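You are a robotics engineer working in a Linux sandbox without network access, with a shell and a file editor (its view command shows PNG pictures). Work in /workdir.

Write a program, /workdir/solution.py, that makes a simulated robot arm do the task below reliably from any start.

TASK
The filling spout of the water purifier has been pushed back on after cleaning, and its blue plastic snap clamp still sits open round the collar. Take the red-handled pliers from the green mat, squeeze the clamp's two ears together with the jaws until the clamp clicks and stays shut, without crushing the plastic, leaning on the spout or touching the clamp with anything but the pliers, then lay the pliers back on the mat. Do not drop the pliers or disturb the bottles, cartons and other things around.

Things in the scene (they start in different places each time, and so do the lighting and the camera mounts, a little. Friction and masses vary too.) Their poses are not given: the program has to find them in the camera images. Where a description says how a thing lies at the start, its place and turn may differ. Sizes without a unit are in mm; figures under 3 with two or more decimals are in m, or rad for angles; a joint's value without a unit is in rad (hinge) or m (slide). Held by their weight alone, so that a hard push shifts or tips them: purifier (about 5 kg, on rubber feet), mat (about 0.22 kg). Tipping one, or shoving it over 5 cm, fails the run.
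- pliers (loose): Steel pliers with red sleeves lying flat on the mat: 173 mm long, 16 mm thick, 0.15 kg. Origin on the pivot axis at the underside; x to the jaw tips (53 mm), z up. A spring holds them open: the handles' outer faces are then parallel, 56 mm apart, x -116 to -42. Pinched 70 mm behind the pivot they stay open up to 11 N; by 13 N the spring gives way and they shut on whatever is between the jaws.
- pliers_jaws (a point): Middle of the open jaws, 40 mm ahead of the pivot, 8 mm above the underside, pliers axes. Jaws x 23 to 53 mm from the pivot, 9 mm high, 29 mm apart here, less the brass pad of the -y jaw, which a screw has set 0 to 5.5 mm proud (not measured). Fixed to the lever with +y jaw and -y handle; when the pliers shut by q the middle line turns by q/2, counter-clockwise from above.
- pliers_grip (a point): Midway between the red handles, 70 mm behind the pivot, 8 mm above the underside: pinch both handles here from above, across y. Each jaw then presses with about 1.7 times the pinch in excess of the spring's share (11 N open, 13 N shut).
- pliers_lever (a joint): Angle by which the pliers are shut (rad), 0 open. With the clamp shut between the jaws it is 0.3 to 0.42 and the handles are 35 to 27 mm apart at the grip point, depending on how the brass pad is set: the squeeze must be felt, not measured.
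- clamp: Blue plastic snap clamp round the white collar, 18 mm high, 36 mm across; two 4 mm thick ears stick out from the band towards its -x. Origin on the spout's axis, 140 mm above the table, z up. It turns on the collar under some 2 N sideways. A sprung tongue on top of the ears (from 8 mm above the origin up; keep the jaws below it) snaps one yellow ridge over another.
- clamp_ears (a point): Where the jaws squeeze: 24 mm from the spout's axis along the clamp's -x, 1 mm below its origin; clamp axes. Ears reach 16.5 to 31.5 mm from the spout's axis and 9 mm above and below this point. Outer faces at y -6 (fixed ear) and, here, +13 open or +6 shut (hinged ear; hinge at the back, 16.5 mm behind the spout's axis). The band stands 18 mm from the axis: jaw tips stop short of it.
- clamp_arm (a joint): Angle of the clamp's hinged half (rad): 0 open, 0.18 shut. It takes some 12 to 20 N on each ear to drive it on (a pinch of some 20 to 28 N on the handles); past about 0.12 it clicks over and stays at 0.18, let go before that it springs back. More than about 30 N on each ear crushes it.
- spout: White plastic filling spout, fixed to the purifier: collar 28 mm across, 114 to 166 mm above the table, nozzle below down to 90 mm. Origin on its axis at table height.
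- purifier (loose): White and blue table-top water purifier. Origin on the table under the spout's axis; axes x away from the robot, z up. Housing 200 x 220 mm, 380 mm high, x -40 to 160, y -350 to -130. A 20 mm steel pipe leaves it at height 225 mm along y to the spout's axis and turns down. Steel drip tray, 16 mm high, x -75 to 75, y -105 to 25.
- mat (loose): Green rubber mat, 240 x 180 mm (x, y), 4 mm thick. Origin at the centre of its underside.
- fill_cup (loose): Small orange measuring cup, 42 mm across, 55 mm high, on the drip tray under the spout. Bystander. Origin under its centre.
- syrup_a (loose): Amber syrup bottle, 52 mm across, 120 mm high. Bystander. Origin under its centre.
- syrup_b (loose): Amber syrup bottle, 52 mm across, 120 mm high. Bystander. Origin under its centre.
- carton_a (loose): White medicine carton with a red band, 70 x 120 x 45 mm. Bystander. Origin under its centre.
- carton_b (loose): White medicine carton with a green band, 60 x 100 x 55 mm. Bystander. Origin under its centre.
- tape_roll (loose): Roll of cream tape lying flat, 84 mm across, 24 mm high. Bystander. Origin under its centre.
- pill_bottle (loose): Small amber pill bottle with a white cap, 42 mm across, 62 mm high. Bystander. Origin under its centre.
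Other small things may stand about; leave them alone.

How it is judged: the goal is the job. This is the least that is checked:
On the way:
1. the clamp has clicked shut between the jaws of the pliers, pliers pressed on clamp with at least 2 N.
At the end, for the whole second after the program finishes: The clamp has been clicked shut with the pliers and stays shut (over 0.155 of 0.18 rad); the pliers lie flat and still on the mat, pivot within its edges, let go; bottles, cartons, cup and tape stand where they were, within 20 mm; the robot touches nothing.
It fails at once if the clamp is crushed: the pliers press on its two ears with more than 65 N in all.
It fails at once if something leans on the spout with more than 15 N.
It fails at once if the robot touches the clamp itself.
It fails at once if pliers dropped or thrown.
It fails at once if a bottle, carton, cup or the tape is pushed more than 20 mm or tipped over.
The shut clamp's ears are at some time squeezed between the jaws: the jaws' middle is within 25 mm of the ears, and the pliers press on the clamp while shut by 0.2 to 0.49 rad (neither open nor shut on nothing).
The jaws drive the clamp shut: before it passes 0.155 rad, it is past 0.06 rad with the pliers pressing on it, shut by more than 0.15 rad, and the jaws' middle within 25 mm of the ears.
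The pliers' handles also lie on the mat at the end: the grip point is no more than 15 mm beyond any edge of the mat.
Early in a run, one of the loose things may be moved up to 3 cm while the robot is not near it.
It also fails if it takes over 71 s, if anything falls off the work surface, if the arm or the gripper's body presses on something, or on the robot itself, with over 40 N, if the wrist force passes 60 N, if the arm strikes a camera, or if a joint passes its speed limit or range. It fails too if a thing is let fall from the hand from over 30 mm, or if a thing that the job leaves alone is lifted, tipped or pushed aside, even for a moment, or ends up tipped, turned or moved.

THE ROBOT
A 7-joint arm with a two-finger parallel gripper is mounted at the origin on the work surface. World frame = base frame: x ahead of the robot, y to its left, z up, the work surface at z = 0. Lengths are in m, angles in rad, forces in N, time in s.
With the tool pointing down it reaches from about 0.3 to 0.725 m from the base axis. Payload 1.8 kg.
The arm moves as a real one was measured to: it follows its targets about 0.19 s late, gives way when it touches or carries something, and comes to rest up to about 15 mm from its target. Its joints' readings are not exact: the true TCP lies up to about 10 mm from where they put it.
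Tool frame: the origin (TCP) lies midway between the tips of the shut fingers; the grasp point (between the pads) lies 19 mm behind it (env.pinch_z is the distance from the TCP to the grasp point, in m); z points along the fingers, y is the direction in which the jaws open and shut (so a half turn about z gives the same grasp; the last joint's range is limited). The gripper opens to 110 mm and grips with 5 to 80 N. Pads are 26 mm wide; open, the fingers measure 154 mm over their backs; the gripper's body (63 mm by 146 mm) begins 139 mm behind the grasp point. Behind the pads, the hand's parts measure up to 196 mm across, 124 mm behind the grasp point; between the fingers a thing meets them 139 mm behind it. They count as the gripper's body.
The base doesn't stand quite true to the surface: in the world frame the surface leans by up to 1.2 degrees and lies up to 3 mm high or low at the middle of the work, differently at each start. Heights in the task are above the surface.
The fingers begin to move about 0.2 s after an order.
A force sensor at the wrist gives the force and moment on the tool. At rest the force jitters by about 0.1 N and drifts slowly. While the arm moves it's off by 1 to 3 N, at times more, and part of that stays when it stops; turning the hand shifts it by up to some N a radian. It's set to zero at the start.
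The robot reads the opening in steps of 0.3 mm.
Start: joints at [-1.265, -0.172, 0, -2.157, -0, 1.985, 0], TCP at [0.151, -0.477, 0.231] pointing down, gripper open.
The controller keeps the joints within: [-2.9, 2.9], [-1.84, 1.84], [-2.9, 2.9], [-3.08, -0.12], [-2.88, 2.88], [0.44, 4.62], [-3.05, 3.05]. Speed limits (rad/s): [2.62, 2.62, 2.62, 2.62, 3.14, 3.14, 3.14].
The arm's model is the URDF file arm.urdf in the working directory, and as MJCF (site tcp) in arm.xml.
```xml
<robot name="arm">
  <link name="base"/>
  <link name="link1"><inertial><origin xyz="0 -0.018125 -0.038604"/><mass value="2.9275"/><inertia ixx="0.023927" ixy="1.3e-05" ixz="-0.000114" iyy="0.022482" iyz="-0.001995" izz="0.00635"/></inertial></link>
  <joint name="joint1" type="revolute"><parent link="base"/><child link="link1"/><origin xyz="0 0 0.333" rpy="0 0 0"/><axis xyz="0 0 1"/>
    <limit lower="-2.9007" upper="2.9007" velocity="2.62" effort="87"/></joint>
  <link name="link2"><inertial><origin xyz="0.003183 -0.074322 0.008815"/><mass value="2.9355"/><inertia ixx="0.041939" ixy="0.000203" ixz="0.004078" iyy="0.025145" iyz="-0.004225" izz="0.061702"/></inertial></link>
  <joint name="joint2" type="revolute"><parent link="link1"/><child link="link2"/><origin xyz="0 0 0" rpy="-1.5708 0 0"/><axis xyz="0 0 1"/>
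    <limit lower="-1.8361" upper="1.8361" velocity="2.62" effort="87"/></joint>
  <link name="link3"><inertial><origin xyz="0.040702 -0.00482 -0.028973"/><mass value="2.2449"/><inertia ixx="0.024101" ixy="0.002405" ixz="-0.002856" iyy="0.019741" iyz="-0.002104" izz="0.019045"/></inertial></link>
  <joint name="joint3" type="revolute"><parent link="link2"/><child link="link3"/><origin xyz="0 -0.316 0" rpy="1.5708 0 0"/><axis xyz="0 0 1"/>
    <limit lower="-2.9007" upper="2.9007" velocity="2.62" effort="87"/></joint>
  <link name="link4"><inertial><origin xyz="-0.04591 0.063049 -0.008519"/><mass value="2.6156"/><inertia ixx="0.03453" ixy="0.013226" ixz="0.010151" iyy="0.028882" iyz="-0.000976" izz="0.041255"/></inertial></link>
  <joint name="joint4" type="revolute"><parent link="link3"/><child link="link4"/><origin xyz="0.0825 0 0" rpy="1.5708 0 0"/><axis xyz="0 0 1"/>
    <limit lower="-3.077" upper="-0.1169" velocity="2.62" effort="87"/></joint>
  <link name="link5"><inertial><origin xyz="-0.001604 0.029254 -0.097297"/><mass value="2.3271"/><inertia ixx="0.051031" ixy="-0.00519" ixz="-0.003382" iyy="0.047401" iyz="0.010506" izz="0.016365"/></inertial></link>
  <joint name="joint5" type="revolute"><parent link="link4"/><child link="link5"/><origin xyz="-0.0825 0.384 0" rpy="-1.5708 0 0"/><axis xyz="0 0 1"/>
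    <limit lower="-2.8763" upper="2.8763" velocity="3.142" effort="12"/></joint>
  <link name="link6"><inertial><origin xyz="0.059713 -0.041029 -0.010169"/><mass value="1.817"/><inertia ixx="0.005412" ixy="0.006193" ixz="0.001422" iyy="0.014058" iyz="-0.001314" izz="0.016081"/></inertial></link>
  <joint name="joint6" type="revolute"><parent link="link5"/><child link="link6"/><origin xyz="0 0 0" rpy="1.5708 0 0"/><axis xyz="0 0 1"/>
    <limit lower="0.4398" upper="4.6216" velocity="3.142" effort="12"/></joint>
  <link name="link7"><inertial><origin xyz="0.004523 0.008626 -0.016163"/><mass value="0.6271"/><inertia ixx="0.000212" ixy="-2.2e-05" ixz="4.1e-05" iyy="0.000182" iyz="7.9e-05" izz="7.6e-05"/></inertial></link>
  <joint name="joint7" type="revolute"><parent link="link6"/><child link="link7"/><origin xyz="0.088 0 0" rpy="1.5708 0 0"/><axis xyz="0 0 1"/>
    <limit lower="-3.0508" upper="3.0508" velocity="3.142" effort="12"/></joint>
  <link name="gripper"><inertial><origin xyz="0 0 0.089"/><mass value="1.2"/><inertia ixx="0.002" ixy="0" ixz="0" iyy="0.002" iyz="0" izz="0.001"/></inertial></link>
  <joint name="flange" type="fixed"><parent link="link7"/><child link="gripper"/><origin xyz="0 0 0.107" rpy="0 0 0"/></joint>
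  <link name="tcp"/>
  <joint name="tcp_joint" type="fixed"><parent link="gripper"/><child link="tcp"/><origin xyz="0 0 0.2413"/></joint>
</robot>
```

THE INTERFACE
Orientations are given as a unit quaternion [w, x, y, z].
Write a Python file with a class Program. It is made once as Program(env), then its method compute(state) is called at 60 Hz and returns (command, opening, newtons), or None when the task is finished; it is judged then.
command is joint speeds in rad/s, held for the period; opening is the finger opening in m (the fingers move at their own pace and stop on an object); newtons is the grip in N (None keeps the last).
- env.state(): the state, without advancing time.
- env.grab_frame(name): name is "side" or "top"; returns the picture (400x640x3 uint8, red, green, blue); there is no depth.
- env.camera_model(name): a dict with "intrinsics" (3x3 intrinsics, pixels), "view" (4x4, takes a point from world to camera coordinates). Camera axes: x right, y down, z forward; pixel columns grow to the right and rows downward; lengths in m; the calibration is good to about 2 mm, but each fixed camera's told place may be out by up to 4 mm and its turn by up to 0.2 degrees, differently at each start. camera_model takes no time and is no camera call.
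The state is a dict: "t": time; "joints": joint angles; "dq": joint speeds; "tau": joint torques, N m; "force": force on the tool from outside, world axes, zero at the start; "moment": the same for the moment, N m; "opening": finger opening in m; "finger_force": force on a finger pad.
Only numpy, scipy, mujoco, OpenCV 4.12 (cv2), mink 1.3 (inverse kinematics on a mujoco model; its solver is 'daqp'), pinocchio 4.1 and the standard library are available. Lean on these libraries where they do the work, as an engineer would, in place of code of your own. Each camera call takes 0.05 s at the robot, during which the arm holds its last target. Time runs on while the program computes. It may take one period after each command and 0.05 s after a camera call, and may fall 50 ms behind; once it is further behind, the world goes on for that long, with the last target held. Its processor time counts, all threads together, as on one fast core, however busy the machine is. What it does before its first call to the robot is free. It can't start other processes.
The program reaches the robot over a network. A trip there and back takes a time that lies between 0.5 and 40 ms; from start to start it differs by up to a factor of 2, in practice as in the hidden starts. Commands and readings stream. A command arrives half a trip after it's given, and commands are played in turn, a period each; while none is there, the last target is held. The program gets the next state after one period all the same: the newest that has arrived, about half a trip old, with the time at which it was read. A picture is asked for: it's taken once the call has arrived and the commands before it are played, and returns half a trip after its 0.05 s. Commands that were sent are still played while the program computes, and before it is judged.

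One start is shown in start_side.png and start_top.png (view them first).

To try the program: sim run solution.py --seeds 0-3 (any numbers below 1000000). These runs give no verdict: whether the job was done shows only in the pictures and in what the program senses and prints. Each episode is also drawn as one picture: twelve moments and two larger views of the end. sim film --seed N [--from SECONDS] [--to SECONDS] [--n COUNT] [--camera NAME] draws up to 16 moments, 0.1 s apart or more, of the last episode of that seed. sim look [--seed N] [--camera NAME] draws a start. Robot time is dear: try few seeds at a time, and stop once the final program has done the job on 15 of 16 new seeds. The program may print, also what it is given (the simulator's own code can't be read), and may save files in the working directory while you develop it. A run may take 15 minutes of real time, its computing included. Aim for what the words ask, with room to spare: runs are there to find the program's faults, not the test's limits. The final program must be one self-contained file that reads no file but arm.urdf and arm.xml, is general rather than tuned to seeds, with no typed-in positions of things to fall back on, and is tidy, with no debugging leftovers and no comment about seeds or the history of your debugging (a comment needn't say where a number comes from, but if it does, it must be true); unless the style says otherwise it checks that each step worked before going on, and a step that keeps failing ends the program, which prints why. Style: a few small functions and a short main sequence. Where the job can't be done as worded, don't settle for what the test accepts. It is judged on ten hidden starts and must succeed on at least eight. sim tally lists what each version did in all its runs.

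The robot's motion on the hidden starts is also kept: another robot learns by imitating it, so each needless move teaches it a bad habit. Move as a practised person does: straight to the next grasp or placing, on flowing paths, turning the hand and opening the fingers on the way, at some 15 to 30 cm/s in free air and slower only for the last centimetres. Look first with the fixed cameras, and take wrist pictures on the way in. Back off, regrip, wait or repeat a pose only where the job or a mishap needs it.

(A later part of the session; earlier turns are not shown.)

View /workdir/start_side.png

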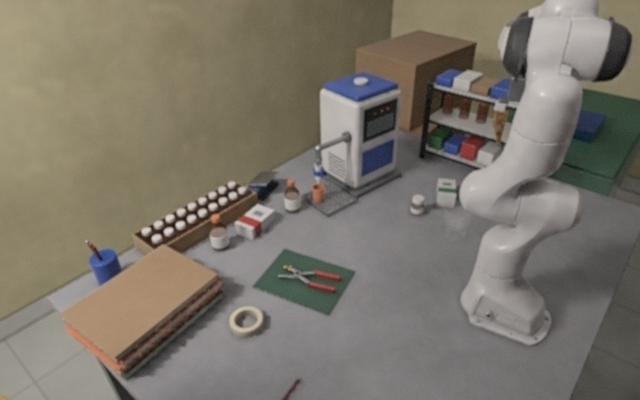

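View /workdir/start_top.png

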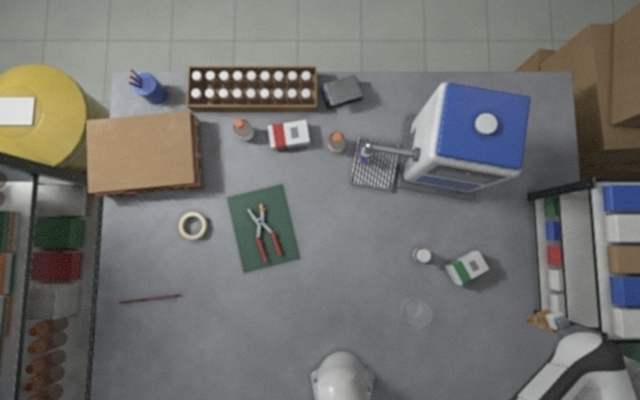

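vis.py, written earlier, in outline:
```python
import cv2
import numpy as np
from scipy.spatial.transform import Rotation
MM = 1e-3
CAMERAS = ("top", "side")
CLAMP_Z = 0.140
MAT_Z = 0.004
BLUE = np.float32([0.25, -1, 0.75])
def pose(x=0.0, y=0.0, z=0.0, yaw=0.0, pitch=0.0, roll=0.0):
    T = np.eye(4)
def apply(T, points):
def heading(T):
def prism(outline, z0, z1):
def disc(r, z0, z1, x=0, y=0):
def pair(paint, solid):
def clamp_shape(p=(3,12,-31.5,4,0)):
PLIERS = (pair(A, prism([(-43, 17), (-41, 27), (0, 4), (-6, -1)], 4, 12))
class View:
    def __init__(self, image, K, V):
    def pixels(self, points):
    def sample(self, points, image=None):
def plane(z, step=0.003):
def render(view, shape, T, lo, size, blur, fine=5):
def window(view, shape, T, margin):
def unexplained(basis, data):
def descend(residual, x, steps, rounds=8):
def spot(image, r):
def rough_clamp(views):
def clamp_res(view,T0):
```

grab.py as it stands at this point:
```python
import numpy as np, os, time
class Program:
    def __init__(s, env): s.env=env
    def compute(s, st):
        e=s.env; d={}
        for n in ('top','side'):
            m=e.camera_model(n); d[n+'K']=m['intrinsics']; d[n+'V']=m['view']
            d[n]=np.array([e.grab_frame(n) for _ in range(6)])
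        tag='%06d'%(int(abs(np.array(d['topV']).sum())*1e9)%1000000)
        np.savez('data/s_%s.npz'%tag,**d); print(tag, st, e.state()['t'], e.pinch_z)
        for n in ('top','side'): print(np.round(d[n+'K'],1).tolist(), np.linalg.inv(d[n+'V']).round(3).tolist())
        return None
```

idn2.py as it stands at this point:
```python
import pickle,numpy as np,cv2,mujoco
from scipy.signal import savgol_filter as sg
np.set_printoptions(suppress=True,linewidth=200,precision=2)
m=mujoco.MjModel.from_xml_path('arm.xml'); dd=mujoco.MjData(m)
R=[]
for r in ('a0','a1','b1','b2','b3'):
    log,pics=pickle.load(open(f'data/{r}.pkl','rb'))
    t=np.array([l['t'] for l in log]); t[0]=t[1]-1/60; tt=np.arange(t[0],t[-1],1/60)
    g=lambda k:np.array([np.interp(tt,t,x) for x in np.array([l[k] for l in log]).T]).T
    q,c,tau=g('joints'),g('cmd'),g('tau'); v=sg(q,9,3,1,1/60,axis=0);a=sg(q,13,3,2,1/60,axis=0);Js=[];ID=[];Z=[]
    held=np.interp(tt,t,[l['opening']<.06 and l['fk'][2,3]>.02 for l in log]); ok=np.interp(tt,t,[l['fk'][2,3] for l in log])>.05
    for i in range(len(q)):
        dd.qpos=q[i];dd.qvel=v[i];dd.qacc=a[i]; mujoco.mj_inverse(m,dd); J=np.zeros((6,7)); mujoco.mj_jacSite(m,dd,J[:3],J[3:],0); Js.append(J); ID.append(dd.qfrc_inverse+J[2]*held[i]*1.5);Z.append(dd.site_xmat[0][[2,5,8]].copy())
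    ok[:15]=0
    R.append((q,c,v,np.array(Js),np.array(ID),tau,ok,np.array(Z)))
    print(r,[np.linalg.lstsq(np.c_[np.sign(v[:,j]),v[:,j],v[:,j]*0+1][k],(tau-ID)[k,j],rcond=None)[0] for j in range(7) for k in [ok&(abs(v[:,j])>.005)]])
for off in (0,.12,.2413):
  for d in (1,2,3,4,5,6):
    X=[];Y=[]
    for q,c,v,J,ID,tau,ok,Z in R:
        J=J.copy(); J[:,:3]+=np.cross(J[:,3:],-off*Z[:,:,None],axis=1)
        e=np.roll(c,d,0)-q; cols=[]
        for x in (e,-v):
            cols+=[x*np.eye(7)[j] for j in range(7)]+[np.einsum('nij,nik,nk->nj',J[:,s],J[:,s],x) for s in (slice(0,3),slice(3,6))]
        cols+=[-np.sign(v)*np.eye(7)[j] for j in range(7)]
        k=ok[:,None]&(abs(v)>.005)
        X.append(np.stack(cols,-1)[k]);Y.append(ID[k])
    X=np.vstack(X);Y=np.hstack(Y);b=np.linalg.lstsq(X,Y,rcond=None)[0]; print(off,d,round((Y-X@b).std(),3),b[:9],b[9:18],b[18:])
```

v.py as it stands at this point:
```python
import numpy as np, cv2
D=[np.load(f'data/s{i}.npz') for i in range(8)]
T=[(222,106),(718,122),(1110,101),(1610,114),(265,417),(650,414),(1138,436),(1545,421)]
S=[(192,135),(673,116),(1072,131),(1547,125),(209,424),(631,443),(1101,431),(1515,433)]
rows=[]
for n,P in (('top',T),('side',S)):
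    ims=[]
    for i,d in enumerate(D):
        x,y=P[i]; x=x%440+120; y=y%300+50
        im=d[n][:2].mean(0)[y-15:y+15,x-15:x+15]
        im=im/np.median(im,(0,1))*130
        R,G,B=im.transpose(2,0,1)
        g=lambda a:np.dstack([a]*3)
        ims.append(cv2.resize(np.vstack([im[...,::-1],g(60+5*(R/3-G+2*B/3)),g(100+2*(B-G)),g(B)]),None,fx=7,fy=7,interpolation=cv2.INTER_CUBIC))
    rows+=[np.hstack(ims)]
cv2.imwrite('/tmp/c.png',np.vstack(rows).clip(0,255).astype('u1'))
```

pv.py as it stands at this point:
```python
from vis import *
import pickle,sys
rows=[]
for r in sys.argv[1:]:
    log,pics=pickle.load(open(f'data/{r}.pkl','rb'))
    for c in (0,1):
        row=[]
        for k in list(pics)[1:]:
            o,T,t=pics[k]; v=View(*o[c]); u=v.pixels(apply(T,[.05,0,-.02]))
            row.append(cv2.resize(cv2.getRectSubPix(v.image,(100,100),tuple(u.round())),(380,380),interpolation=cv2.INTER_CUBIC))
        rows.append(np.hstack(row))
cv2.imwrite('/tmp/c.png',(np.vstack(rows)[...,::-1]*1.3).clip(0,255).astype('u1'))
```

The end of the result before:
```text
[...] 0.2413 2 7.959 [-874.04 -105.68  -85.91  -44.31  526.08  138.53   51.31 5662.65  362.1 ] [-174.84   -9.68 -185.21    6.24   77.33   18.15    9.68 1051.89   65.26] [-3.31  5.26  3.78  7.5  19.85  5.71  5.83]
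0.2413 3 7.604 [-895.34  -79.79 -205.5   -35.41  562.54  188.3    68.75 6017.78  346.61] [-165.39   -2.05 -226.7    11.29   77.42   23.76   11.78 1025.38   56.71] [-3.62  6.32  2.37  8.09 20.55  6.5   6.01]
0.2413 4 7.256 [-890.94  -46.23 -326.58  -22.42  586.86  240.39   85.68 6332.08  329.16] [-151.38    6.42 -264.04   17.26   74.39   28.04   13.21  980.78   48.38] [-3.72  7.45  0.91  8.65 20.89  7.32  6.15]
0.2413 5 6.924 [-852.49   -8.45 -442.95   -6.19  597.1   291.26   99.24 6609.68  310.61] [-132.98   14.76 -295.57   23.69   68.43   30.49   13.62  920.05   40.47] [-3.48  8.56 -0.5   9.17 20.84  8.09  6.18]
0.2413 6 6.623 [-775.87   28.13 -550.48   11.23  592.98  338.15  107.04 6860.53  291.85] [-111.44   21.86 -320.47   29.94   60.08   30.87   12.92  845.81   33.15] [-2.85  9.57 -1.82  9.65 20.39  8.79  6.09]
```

```bash
cd /workdir; python - <<'E'
s=open('idn2.py').read()
s=s.replace("dd.qvel=v[i];dd.qacc=a[i];","dd.qvel=0;dd.qacc=0;").replace("+J[2]*held[i]*1.5",".copy()").replace("Y.append(ID[k])","Y.append((tau-ID)[k])").replace("-np.sign(v)*np.eye","(v*0+1)*np.eye").replace("(abs(v)>.005)","(abs(v)>=0)").replace("    print(r,","    (r,")
open('idn3.py','w').write(s)
E
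python idn3.py
```

```text
0 1 0.345 [ 28.7   34.49  41.02  13.9   32.88  15.51   9.15 113.71   9.33] [ 5.83  8.28  1.54  2.98  4.98  2.75  1.6  15.99  2.06] [-0.18 -0.69 -0.18  0.18 -0.07  0.06 -0.01]
0 2 0.328 [ 34.01  38.21  40.73  15.81  33.27  17.09  10.09 123.15   8.58] [ 6.34  8.84  0.4   3.6   4.7   2.94  1.65 15.96  1.79] [-0.18 -0.59 -0.18  0.17 -0.07  0.07 -0.02]
0 3 0.313 [ 39.33  42.15  40.48  17.93  33.65  18.59  10.93 132.34   7.79] [ 6.68  9.34 -0.71  4.22  4.38  3.07  1.64 15.55  1.54] [-0.18 -0.49 -0.17  0.16 -0.07  0.08 -0.02]
0 4 0.302 [ 44.01  46.1   40.32  20.21  34.    19.93  11.64 140.78   7.04] [ 6.76  9.72 -1.77  4.81  4.01  3.12  1.57 14.69  1.32] [-0.17 -0.39 -0.17  0.15 -0.07  0.09 -0.02]
0 5 0.298 [ 47.39  49.79  40.27  22.57  34.28  21.04  12.15 147.96   6.42] [ 6.5   9.92 -2.8   5.33  3.59  3.06  1.46 13.35  1.14] [-0.17 -0.3  -0.16  0.15 -0.07  0.1  -0.02]
0 6 0.301 [ 49.02  52.84  40.34  24.87  34.47  21.86  12.46 153.44   6.01] [ 5.92  9.85 -3.8   5.72  3.1   2.91  1.29 11.56  1.  ] [-0.16 -0.22 -0.16  0.15 -0.07  0.11 -0.02]
0.12 1 0.317 [ 21.42  28.74  47.27  14.08  33.18  16.86   8.35 172.56  12.86] [ 4.52  7.32 10.83  3.15  5.17  2.84  1.51 25.39  2.77] [-0.17 -0.66 -0.19  0.13 -0.05  0.04 -0.01]
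0.12 2 0.294 [ 26.43  31.86  46.89  15.56  33.6   18.61   9.19 191.32  12.28] [ 5.08  7.84  9.1   3.72  4.89  3.07  1.56 26.07  2.47] [-0.17 -0.55 -0.18  0.1  -0.05  0.05 -0.01]
0.12 3 0.272 [ 31.75  35.2   46.52  17.19  34.01  20.32   9.97 210.2   11.6 ] [ 5.54  8.33  7.3   4.29  4.57  3.25  1.55 26.14  2.18] [-0.17 -0.45 -0.17  0.07 -0.05  0.06 -0.01]
0.12 4 0.254 [ 36.76  38.64  46.26  18.95  34.41  21.92  10.63 228.07  10.9 ] [ 5.78  8.73  5.48  4.85  4.21  3.34  1.5  25.39  1.9 ] [-0.16 -0.34 -0.17  0.05 -0.04  0.08 -0.01]
0.12 5 0.244 [ 40.73  41.94  46.17  20.82  34.75  23.29  11.13 243.56  10.28] [ 5.71  8.99  3.69  5.35  3.78  3.31  1.4  23.68  1.66] [-0.16 -0.24 -0.16  0.04 -0.04  0.09 -0.02]
0.12 6 0.245 [ 43.07  44.79  46.29  22.73  35.01  24.34  11.45 255.43   9.83] [ 5.32  9.04  2.    5.75  3.3   3.17  1.26 21.01  1.46] [-0.15 -0.15 -0.15  0.03 -0.04  0.1  -0.02]
0.2413 1 0.305 [ 17.06  19.93  50.59  18.8   33.5   17.83   7.55 225.88  16.17] [ 3.67  5.9  18.18  3.91  5.58  2.25  1.42 34.6   3.42] [-0.16 -0.65 -0.19  0.14 -0.01 -0.03  0.  ]
0.2413 2 0.275 [ 21.59  21.59  50.21  20.25  33.89  19.51   8.26 259.18  15.96] [ 4.21  6.31 16.3   4.42  5.27  2.41  1.46 36.87  3.13] [-0.16 -0.54 -0.18  0.09 -0.01 -0.02 -0.  ]
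0.2413 3 0.243 [ 26.69  23.36  49.74  21.68  34.29  21.23   8.91 295.12  15.6 ] [ 4.7   6.7  14.08  4.92  4.93  2.53  1.45 38.47  2.82] [-0.16 -0.42 -0.17  0.04 -0.01 -0.02 -0.  ]
0.2413 4 0.213 [ 31.85  25.21  49.28  23.07  34.69  22.92   9.48 331.71  15.13] [ 5.04  7.07 11.58  5.37  4.54  2.59  1.41 38.96  2.51] [-0.15 -0.29 -0.16 -0.   -0.01 -0.01 -0.  ]
0.2413 5 0.19 [ 36.32  27.11  49.    24.43  35.04  24.46   9.92 365.83  14.65] [ 5.11  7.38  8.91  5.76  4.11  2.55  1.32 37.88  2.21] [-0.14 -0.18 -0.15 -0.04 -0.01 -0.01 -0.01]
0.2413 6 0.182 [ 39.35  28.93  49.    25.78  35.31  25.69  10.21 393.93  14.27] [ 4.87  7.57  6.25  6.04  3.63  2.4   1.2  34.94  1.94] [-0.13 -0.07 -0.14 -0.07 -0.01  0.   -0.01]
```

```bash
cd /workdir; cat > osim.py <<'E'
import pickle,numpy as np,mujoco,mink
from vis import *
from scipy.interpolate import BPoly
np.set_printoptions(suppress=True,linewidth=200,precision=2)
m=mujoco.MjModel.from_xml_path('arm.xml'); m.opt.timestep=1/480; m.opt.gravity[:]=0; m.opt.noslip_iterations=5
FR=np.array([.77,1,.45,.98,1.2,.61,.4]);KQ=np.diag([40,30,50,25,35,25,10.]);KX=np.diag([400.]*3+[15]*3);DQ=np.diag([4,6,5,5,3,2,1.]);DX=np.diag([37.]*3+[2]*3)
DT=1/60
class Plant:
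    def __init__(s,q,delay,fr=1,bias=0):
        s.d=mujoco.MjData(m);s.d.qpos=q;s.buf=[q.copy()]*delay;m.dof_frictionloss=FR*fr;s.bias=bias;s.J=np.zeros((6,7));mujoco.mj_forward(m,s.d)
    def step(s,c,load=0):
        s.buf.append(c.copy());c=s.buf.pop(0);d=s.d;J=s.J;mujoco.mj_jacSite(m,d,J[:3],J[3:],0);K=KQ+J.T@KX@J;D=DQ+J.T@DX@J
        for _ in range(8): d.qfrc_applied=K@(c-d.qpos)-D@d.qvel-J[2]*load+s.bias; mujoco.mj_step(m,d)
        return d.qpos.copy()
if __name__=='__main__':
  for r in ('b1','b2','b3'):
    log,_=pickle.load(open(f'data/{r}.pkl','rb'))
    t=np.array([l['t'] for l in log]); t[0]=t[1]-1/60; tt=np.arange(t[0],t[-1],1/60)
    g=lambda k:np.array([np.interp(tt,t,x) for x in np.array([l[k] for l in log]).T]).T
    q,c=g('joints'),g('cmd');held=np.interp(tt,t,[l['opening']<.06 and l['fk'][2,3]>.02 for l in log]); ok=np.interp(tt,t,[l['fk'][2,3] for l in log])>.05
    def res(x,dl):
        p=Plant(q[0],dl,x[:7],x[7:]); o=np.array([q[0]]+[p.step(a,h*1.5) for a,h in zip(c,held)])[:-1]; return (o-q)[ok].ravel()*1e3
    for dl in (4,5,6):
        x=descend(lambda x:res(x,dl),[1]*7+[0]*7,[.1]*14,2); print(r,dl,x,res(x,dl).reshape(-1,7).std(0))
E
time python osim.py
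```

```text
b1 4 [ 1.8   1.5   0.78  0.78  1.12  1.64  1.19 -0.12  0.8   0.15 -0.69  0.11 -0.28  0.08] [8.15 6.39 1.92 4.9  2.75 7.03 5.13]
b1 5 [ 1.8   1.35  0.78  0.64  1.09  1.5   1.06  0.17  0.8   0.3  -0.8   0.15 -0.34  0.03] [3.99 4.98 1.83 4.37 2.62 5.5  3.21]
b1 6 [ 1.5   1.16  0.97  0.59  1.06  1.4   0.92  0.54  0.8   0.52 -0.8   0.2  -0.4  -0.03] [3.65 5.   1.97 4.51 2.33 4.73 2.25]
b2 4 [ 1.8   1.42  0.92  1.15  1.29  1.8   1.3  -0.8   0.8  -0.32 -0.33 -0.25 -0.22  0.11] [14.13  6.2   3.38  3.85  2.84  8.58  8.38]
b2 5 [ 1.8   1.16  0.87  1.17  1.23  1.8   1.17 -0.39  0.8  -0.07 -0.54 -0.15 -0.28  0.05] [8.2  4.07 2.93 2.51 2.53 6.45 5.51]
b2 6 [ 1.8   0.88  0.94  1.3   1.21  1.8   1.03  0.02  0.8   0.23 -0.69 -0.08 -0.31 -0.  ] [3.51 3.65 2.45 2.21 2.23 5.34 3.08]
b3 4 [ 1.8   1.41  0.82  1.22  0.97  1.8   1.34 -0.44  0.8  -0.06 -0.8  -0.13 -0.31 -0.09] [10.73  5.77  4.05  3.23  4.98  8.69 12.42]
b3 5 [ 1.73  0.92  0.79  1.38  1.02  1.8   1.08 -0.23  0.8  -0.04 -0.8  -0.09 -0.33 -0.05] [5.25 4.   3.86 2.3  3.94 7.87 6.58]
b3 6 [ 1.32  0.6   0.79  1.47  1.09  1.8   0.81  0.04  0.8   0.03 -0.8  -0.05 -0.3  -0.02] [3.77 4.66 4.79 2.99 3.04 6.82 3.12]

real	0m50.368s
user	0m50.906s
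sys	0m0.048s
```

```bash
cd /workdir; cat > tune.py <<'E'
from osim import *
from multiprocessing import Pool
HOLD=pose(-.064,0,0,roll=np.pi); TIP=np.linalg.inv(HOLD)@[.053,0,.008,1]
conf=mink.Configuration(m); task=mink.FrameTask('tcp','site',1.0,0.5); post=mink.PostureTask(m,[0,0,0.02,0,0,0,0],gain=0.05); post.set_target(np.zeros(7))
def ik(T):
    task.set_target(mink.SE3.from_matrix(T)); conf.integrate_inplace(mink.solve_ik(conf,[task,post],DT,'daqp',1e-6),DT); return conf.q
def mv(A,B,via,dur):
    c=BPoly(np.array([A[:3,3],*via,B[:3,3]])[:,None],[0,1]); w=Rotation.from_matrix(B[:3,:3]@A[:3,:3].T).as_rotvec()
    for u in np.linspace(0,1,int(dur/DT)):
        u=u*u*(3-2*u);T=np.eye(4);T[:3,3]=c(u);T[:3,:3]=Rotation.from_rotvec(w*u).as_matrix()@A[:3,:3];yield T
rng=np.random.default_rng(0);SC=[]
for i in range(10):
    G=pose(rng.uniform(.44,.55),rng.uniform(.05,.33),.004,rng.uniform(-.4,.4))@HOLD; Cl=pose(rng.uniform(.57,.67),rng.uniform(-.19,.02),.14,rng.uniform(-.5,.3))
    S=Cl@pose(-.06,0,-.01,pitch=-.17)@pose(-.053)@HOLD; d=rng.normal(0,.004,3); I=pose(*(Cl[:3,0]*.04+d))@S
    conf.update(np.array([.3,0,0,-2.3,0,2.3,0.]));[ik(G) for _ in range(60)]
    Ts=[G]*20+list(mv(G,S,[G[:3,3]+(0,0,.12),S[:3,3]-Cl[:3,0]*.06],2.2))+[S]*30+list(mv(S,I,[S[:3,3]+d+Cl[:3,0]*.005,I[:3,3]-Cl[:3,0]*.02],1.5))+[I]*30
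    Q=[];Ki=[]
    for T in Ts:
        Q.append(ik(T));J=conf.get_frame_jacobian('tcp','site');Ki.append(np.linalg.inv(KQ+J.T@KX@J))
    SC.append((Ts,np.array(Q),Ki,Cl,rng.integers(6,9),rng.uniform(.85,1.3,7),np.array([.1,1,.2,-.6,0,-.25,0])+rng.normal(0,1,7)*[.15,.3,.15,.2,.05,.05,.02]))
def run(p):
    ff,kp,ki,lam,v0,lag=p;lag=int(lag);out=[]
    for Ts,Q,Ki,Cl,dl,fr,b in SC:
        pl=Plant(Q[0],dl,fr,b);q=Q[0];trim=-Ki[0]@b*.7;cmd=Q[0].copy();E=[]
        for i in range(len(Q)):
            e=Q[max(i-lag,0)]-q; v=(Q[i]-Q[max(i-1,0)])/DT
            trim=trim+ki*DT*np.clip(e,-.01,.01)
            t=Q[i]+trim+kp*e+Ki[i]@(ff*FR*np.tanh((v+lam*e)/v0))
            cmd+=np.clip(t-cmd,-1.8*DT,1.8*DT);q=pl.step(cmd,1.5*(i>35))
            if i>len(Q)-80: E.append(Cl[:3,:3].T@(pl.d.site_xpos[0]+pl.d.site_xmat[0].reshape(3,3)@TIP[:3]-(Ts[i-lag]@TIP)[:3]))
        out.append(np.r_[abs(np.array(E)).max(0),abs(E[-1])]*1e3)
    return np.mean(out,0),np.max(out,0)
import itertools
P=[(0,0,3,0,1,12)]+list(itertools.product((.8,1),(0,.5),(1.5,3),(0,3,8),(.01,.025),(13,)))
with Pool(4) as pool: R=pool.map(run,P)
print(P[0],*R[0])
for p,r in sorted(zip(P,R),key=lambda x:x[1][0][1:].sum())[:20]: print(p,*r)
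E
time OMP_NUM_THREADS=1 python tune.py
```

```bash
cd /workdir; sed -i 's/range(6)/range(2)/; /for n in .*print/d; s/print(tag, st.*/print("tag",tag)/' grab.py; sim run grab.py --seeds 8-23 > /tmp/out.txt; python - <<'P'
import re,os
for s,t in re.findall(r'seed (\d+):(?:(?!\nseed ).)*?tag (\d+)',open('/tmp/out.txt').read(),re.S): os.rename(f'data/s_{t}.npz',f'data/s{s}.npz')
P
cat > t2.py <<'E'
from vis import *
from multiprocessing import Pool
np.set_printoptions(suppress=True,linewidth=200,precision=2)
D=[dict(np.load(f'data/s{i}.npz')) for i in range(24)]
def shape(p):
  return [(A, disc(p[0], -9, 9,y=0)), (A, disc(p[0], -9, 9, y=3)),(A,disc(p[1],-9,9,x=17)),
         (A, prism([(-15, -6), (-31.5, -6), (-31.5, -2), (-15, -2)], -10, 8)),
         (A, prism([(-14, 7.5), (-30.5, 10.5), (-30, 14.3), (-13, 11.5)], -10, 8)),
         (B, prism([(p[2], p[4]), (p[3], p[4]), (p[3], p[5]), (p[2], p[5])], 8, p[6])),
         (N, disc(p[7], 9, 9, y=3)), (C, disc(14, 9, 26)), (N, disc(p[8], 26, 45)),(N, disc(10, 26, 90))]
def mk(view,T0):
    lo,size,crop=window(view,CLAMP[:6],T0,5)
    rgb=view.image[crop].reshape(-1,3); data=rgb@BLUE
    back=np.c_[np.ones(len(rgb)),rgb[:,2]/100,np.indices(size[::-1]).reshape(2,-1).T/10]
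    def f(x,p): return unexplained(np.c_[render(view,shape(p),pose(x[0],x[1],CLAMP_Z,x[2]),lo,size,p[9]),back],data)/data.std()
    f.size=size; f.data=(data-np.median(data))/data.std()
    return f
p=np.array([18,3,-20,-32,-6,10,12,13,10.5,1.7]);st=np.array([.5,1,1,1,1,1,1,1,1,.1])
F=[];X=[]
for d in D:
    vs=[View(d[n][:2].mean(0),d[n+'K'],d[n+'V']) for n in CAMERAS]; c,sc=rough_clamp(vs);fs=[];xs=[]
    i,j=np.unravel_index(sc.argmax(),sc.shape); m=sc.max(); sc[i-15:i+15,j-15:j+15]=0; print(c,round(m,1),round(sc.max(),1),plane(.14).reshape(-1,3)[sc.argmax()])
    for v in vs:
        f=mk(v,pose(*c)); x=descend(lambda x:f(x,p),[c[0],c[1],0],[MM,MM,.05],15); fs.append(mk(v,pose(x[0],x[1],CLAMP_Z,x[2])));xs.append(x)
    F.append(fs);X.append(np.r_[xs[0],xs[1][:2]])
J=lambda fs,x,p:np.r_[fs[0](x[:3],p),fs[1](x[[3,4,2]],p)]
S=[MM,MM,.05,MM,MM]
for it in range(6):
    H=np.eye(10)*.5;g=np.zeros(10);tot=0
    for i,fs in enumerate(F):
        x=X[i]=descend(lambda x:J(fs,x,p),X[i],S,4); r=J(fs,x,p);tot+=r.var()
        Jx=np.array([J(fs,x+s,p)-J(fs,x-s,p) for s in np.diag(S)]).T/2; Jp=np.array([J(fs,x,p+s)-J(fs,x,p-s) for s in np.diag(st)]).T/2
        Jp=unexplained(Jx,Jp);H+=Jp.T@Jp;g+=Jp.T@r
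    p=p-st*np.clip(np.linalg.solve(H,g),-2,2);print(tot/24,p)
cols=[]
for fs,x in zip(F,X):
    a=descend(lambda x:fs[0](x,p),x[:3],S[:3]);b=descend(lambda x:fs[1](x,p),x[[3,4,2]],S[:3])
    print(x*[1e3,1e3,57.3,1e3,1e3],np.array([a[2],b[2]])*57.3,np.array([fs[0](a,p).var(),fs[1](b,p).var()]))
    cols.append(np.vstack([cv2.resize(np.float32(z).reshape(f.size[::-1])*40+50,(130,130),interpolation=cv2.INTER_CUBIC) for f,y in zip(fs,(a,b)) for r in [f(y,p)] for z in (f.data,f.data-r,2*r+2)]))
cv2.imwrite('/tmp/c.png',np.vstack([np.hstack(cols[:12]),np.hstack(cols[12:])]).clip(0,255).astype('u1'))
E
OMP_NUM_THREADS=1 python t2.py
```

View /tmp/c.png

```text
(0, 0, 3, 0, 1, 12) [6.43 3.01 6.07 2.14 0.98 3.76] [ 8.29  5.99 10.14  4.25  2.45  6.64]
(1, 0.5, 1.5, 8, 0.01, 13) [1.41 0.87 1.67 0.55 0.32 0.5 ] [2.36 1.21 2.59 1.38 0.49 0.87]
(1, 0.5, 1.5, 3, 0.01, 13) [1.42 0.93 1.73 0.47 0.23 0.56] [2.38 1.57 2.65 1.06 0.74 0.94]
(1, 0.5, 3, 8, 0.01, 13) [1.43 0.83 1.78 0.67 0.25 0.51] [1.94 1.16 3.41 1.6  0.58 1.13]
(1, 0.5, 1.5, 8, 0.025, 13) [1.54 1.21 1.91 0.42 0.37 0.39] [2.71 1.63 3.   1.21 0.87 0.65]
(1, 0.5, 1.5, 3, 0.025, 13) [1.14 1.27 1.65 0.45 0.42 0.72] [1.97 2.65 2.91 1.08 1.18 1.22]
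(0.8, 0.5, 1.5, 3, 0.01, 13) [1.79 1.07 2.15 0.46 0.26 0.63] [2.62 2.02 3.44 1.15 0.74 0.88]
(0.8, 0.5, 1.5, 3, 0.025, 13) [1.56 1.31 1.83 0.48 0.38 0.62] [2.59 2.91 3.15 1.26 1.1  1.21]
(0.8, 0.5, 1.5, 8, 0.01, 13) [1.92 1.06 2.16 0.59 0.27 0.57] [2.96 1.56 3.34 1.48 0.58 0.88]
(1, 0, 1.5, 3, 0.025, 13) [1.05 1.08 1.45 0.59 0.44 1.08] [1.76 2.06 2.03 1.61 1.   1.41]
(1, 0.5, 3, 3, 0.01, 13) [1.73 1.09 2.07 0.76 0.29 0.58] [2.87 2.17 2.94 1.69 0.62 1.17]
(0.8, 0.5, 1.5, 8, 0.025, 13) [1.93 1.32 2.14 0.43 0.36 0.54] [3.15 2.48 3.24 1.1  0.81 0.93]
(1, 0.5, 1.5, 0, 0.01, 13) [1.13 1.11 1.57 0.57 0.42 1.14] [1.71 1.99 2.77 1.37 1.21 1.85]
(1, 0.5, 1.5, 0, 0.025, 13) [1.1  1.18 1.55 0.54 0.49 1.05] [1.54 2.64 2.52 1.04 1.42 2.14]
(1, 0, 1.5, 3, 0.01, 13) [1.19 0.99 1.71 0.81 0.39 0.94] [1.95 1.9  2.46 1.91 0.87 1.4 ]
(1, 0, 1.5, 8, 0.01, 13) [1.38 1.   1.83 0.97 0.26 0.9 ] [2.53 1.52 2.5  2.15 0.55 1.55]
(1, 0, 1.5, 8, 0.025, 13) [1.27 1.19 1.81 0.8  0.24 0.98] [2.36 1.99 2.61 1.95 0.92 1.4 ]
(1, 0.5, 3, 8, 0.025, 13) [1.52 1.25 2.29 0.57 0.39 0.56] [2.3  1.83 4.12 1.13 0.84 1.01]
(1, 0.5, 3, 3, 0.025, 13) [1.65 1.3  2.06 0.52 0.31 0.88] [3.14 2.65 2.77 1.11 0.7  1.44]
(1, 0, 3, 8, 0.025, 13) [1.61 1.27 1.85 0.7  0.3  1.03] [2.53 2.44 2.3  2.13 0.99 2.29]
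(0.8, 0.5, 3, 8, 0.01, 13) [1.86 0.97 2.71 0.61 0.21 0.7 ] [3.29 1.79 4.14 1.31 0.5  1.38]

real	0m5.277s
user	0m16.552s
sys	0m0.103s
```

```text
[ 0.64 -0.01  0.14] 21.6 14.2 [ 0.57 -0.31  0.14]
[ 0.6  -0.17  0.14] 15.3 9.2 [ 0.54 -0.39  0.14]
[ 0.67 -0.03  0.14] 22.5 13.1 [ 0.63 -0.32  0.14]
[ 0.59 -0.18  0.14] 18.6 6.6 [0.83 0.59 0.14]
[ 0.61 -0.12  0.14] 17.1 7.3 [ 0.52 -0.41  0.14]
[0.6  0.02 0.14] 23.3 10.2 [0.83 0.59 0.14]
[ 0.57 -0.12  0.14] 13.8 9.6 [ 0.52 -0.3   0.14]
[ 0.6  -0.    0.14] 22.9 10.4 [ 0.54 -0.3   0.14]
[ 0.64 -0.1   0.14] 15.2 9.3 [ 0.63 -0.29  0.14]
[ 0.6  -0.05  0.14] 19.1 9.9 [ 0.57 -0.24  0.14]
[ 0.66 -0.15  0.14] 13.4 8.5 [ 0.57 -0.46  0.14]
[ 0.66 -0.09  0.14] 26.2 10.2 [ 0.58 -0.38  0.14]
[ 0.69 -0.13  0.14] 19.4 8.1 [ 0.62 -0.42  0.14]
[ 0.5  -0.13  0.14] 18.7 6.5 [ 0.54 -0.38  0.14]
[ 0.67 -0.07  0.14] 16.5 8.4 [ 0.62 -0.32  0.14]
[ 0.54 -0.    0.14] 21.8 9.1 [0.83 0.59 0.14]
[ 0.68 -0.17  0.14] 20.3 10.3 [ 0.67 -0.37  0.14]
[ 0.6  -0.05  0.14] 15.3 13.0 [0.83 0.58 0.14]
[ 0.57 -0.16  0.14] 24.0 11.6 [ 0.53 -0.35  0.14]
[ 0.55 -0.14  0.14] 18.4 8.8 [0.83 0.59 0.14]
[ 0.64 -0.05  0.14] 19.4 10.5 [ 0.63 -0.23  0.14]
[ 0.55 -0.06  0.14] 14.4 8.1 [0.6  0.32 0.14]
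[0.64 0.   0.14] 20.7 15.8 [ 0.63 -0.27  0.14]
[ 0.62 -0.1   0.14] 19.8 9.0 [ 0.67 -0.33  0.14]
0.03474517968919678 [ 17.08   3.18 -20.12 -31.02  -4.     8.    13.16  11.05  11.6    1.9 ]
0.023009751732420262 [ 16.77   3.11 -20.84 -31.48  -2.     6.45  15.16   9.89  11.83   2.04]
0.021647286496922897 [ 16.78   2.99 -21.2  -31.4   -0.17   5.75  16.68   9.95  11.91   2.03]
0.02147495759494727 [ 16.74   3.04 -21.54 -31.39   1.     5.24  17.65   9.98  12.07   2.04]
0.02123235310137396 [ 16.72   2.94 -21.87 -31.3    1.3    4.96  18.26  10.08  11.85   2.05]
0.021197980034578012 [ 16.74   2.96 -21.97 -31.21   1.32   4.9   18.46  10.08  11.97   2.05]
[642.42 -22.54 -25.73 632.31 -18.62] [-26.99 -22.08] [0.03 0.02]
[ 601.68 -172.83  -16.51  602.93 -178.3 ] [-18.5   -8.65] [0.01 0.02]
[667.65 -44.86 -14.94 669.74 -38.48] [-14.67 -14.72] [0.03 0.01]
[ 601.43 -183.1     6.96  602.78 -182.81] [7.38 7.8 ] [0.03 0.02]
[ 619.54 -123.78  -11.06  621.81 -118.22] [ -9.56 -11.48] [0.06 0.01]
[609.13  15.31   1.59 610.15  16.83] [1.5  0.85] [0.03 0.01]
[ 573.57 -123.72   -7.34  575.93 -126.83] [-8.34 -3.71] [0.04 0.01]
[601.82  -8.39  -3.04 607.92  -6.54] [-3.2  -1.62] [0.02 0.  ]
[ 647.42 -111.41  -14.9   644.75 -112.4 ] [-15.48 -18.62] [0.07 0.02]
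[602.93 -56.62 -17.38 593.3  -41.31] [-16.46 -26.09] [0.01 0.01]
[ 654.63 -171.09  -32.97  650.94 -159.25] [-33.68 -27.47] [0.03 0.02]
[ 661.89 -101.89   -6.31  671.11 -101.04] [ -6.24 -11.21] [0.02 0.01]
[ 688.41 -135.32    0.41  699.63 -138.68] [ 0.41 -0.1 ] [0.01 0.01]
[ 511.36 -135.12    2.6   507.52 -133.27] [ 3.69 -6.16] [0.01 0.01]
[665.02 -83.03 -16.16 674.2  -87.72] [-15.3 -26.7] [0.02 0.01]
[546.94 -18.29 -23.33 539.87 -13.14] [-23.37 -25.56] [0.03 0.01]
[ 677.15 -170.77    5.64  693.2  -179.87] [5.04 9.61] [0.01 0.  ]
[606.97 -53.78   2.82 616.4  -62.58] [1.87 8.4 ] [0.03 0.01]
[ 577.07 -169.21   -2.82  578.57 -165.53] [-3.89  3.05] [0.02 0.03]
[ 550.27 -152.82  -28.2   555.15 -158.41] [-28.88 -27.54] [0.02 0.01]
[645.09 -52.61   9.63 654.71 -55.89] [9.88 2.87] [0.02 0.02]
[557.16 -58.01  -2.56 549.75 -60.01] [-2.74 -4.85] [0.02 0.01]
[639.06  -5.32  -6.01 635.32  -1.01] [-6.83  0.46] [0.02 0.01]
[626.81 -98.46  24.03 628.44 -97.32] [23.65 41.75] [0.03 0.01]
```

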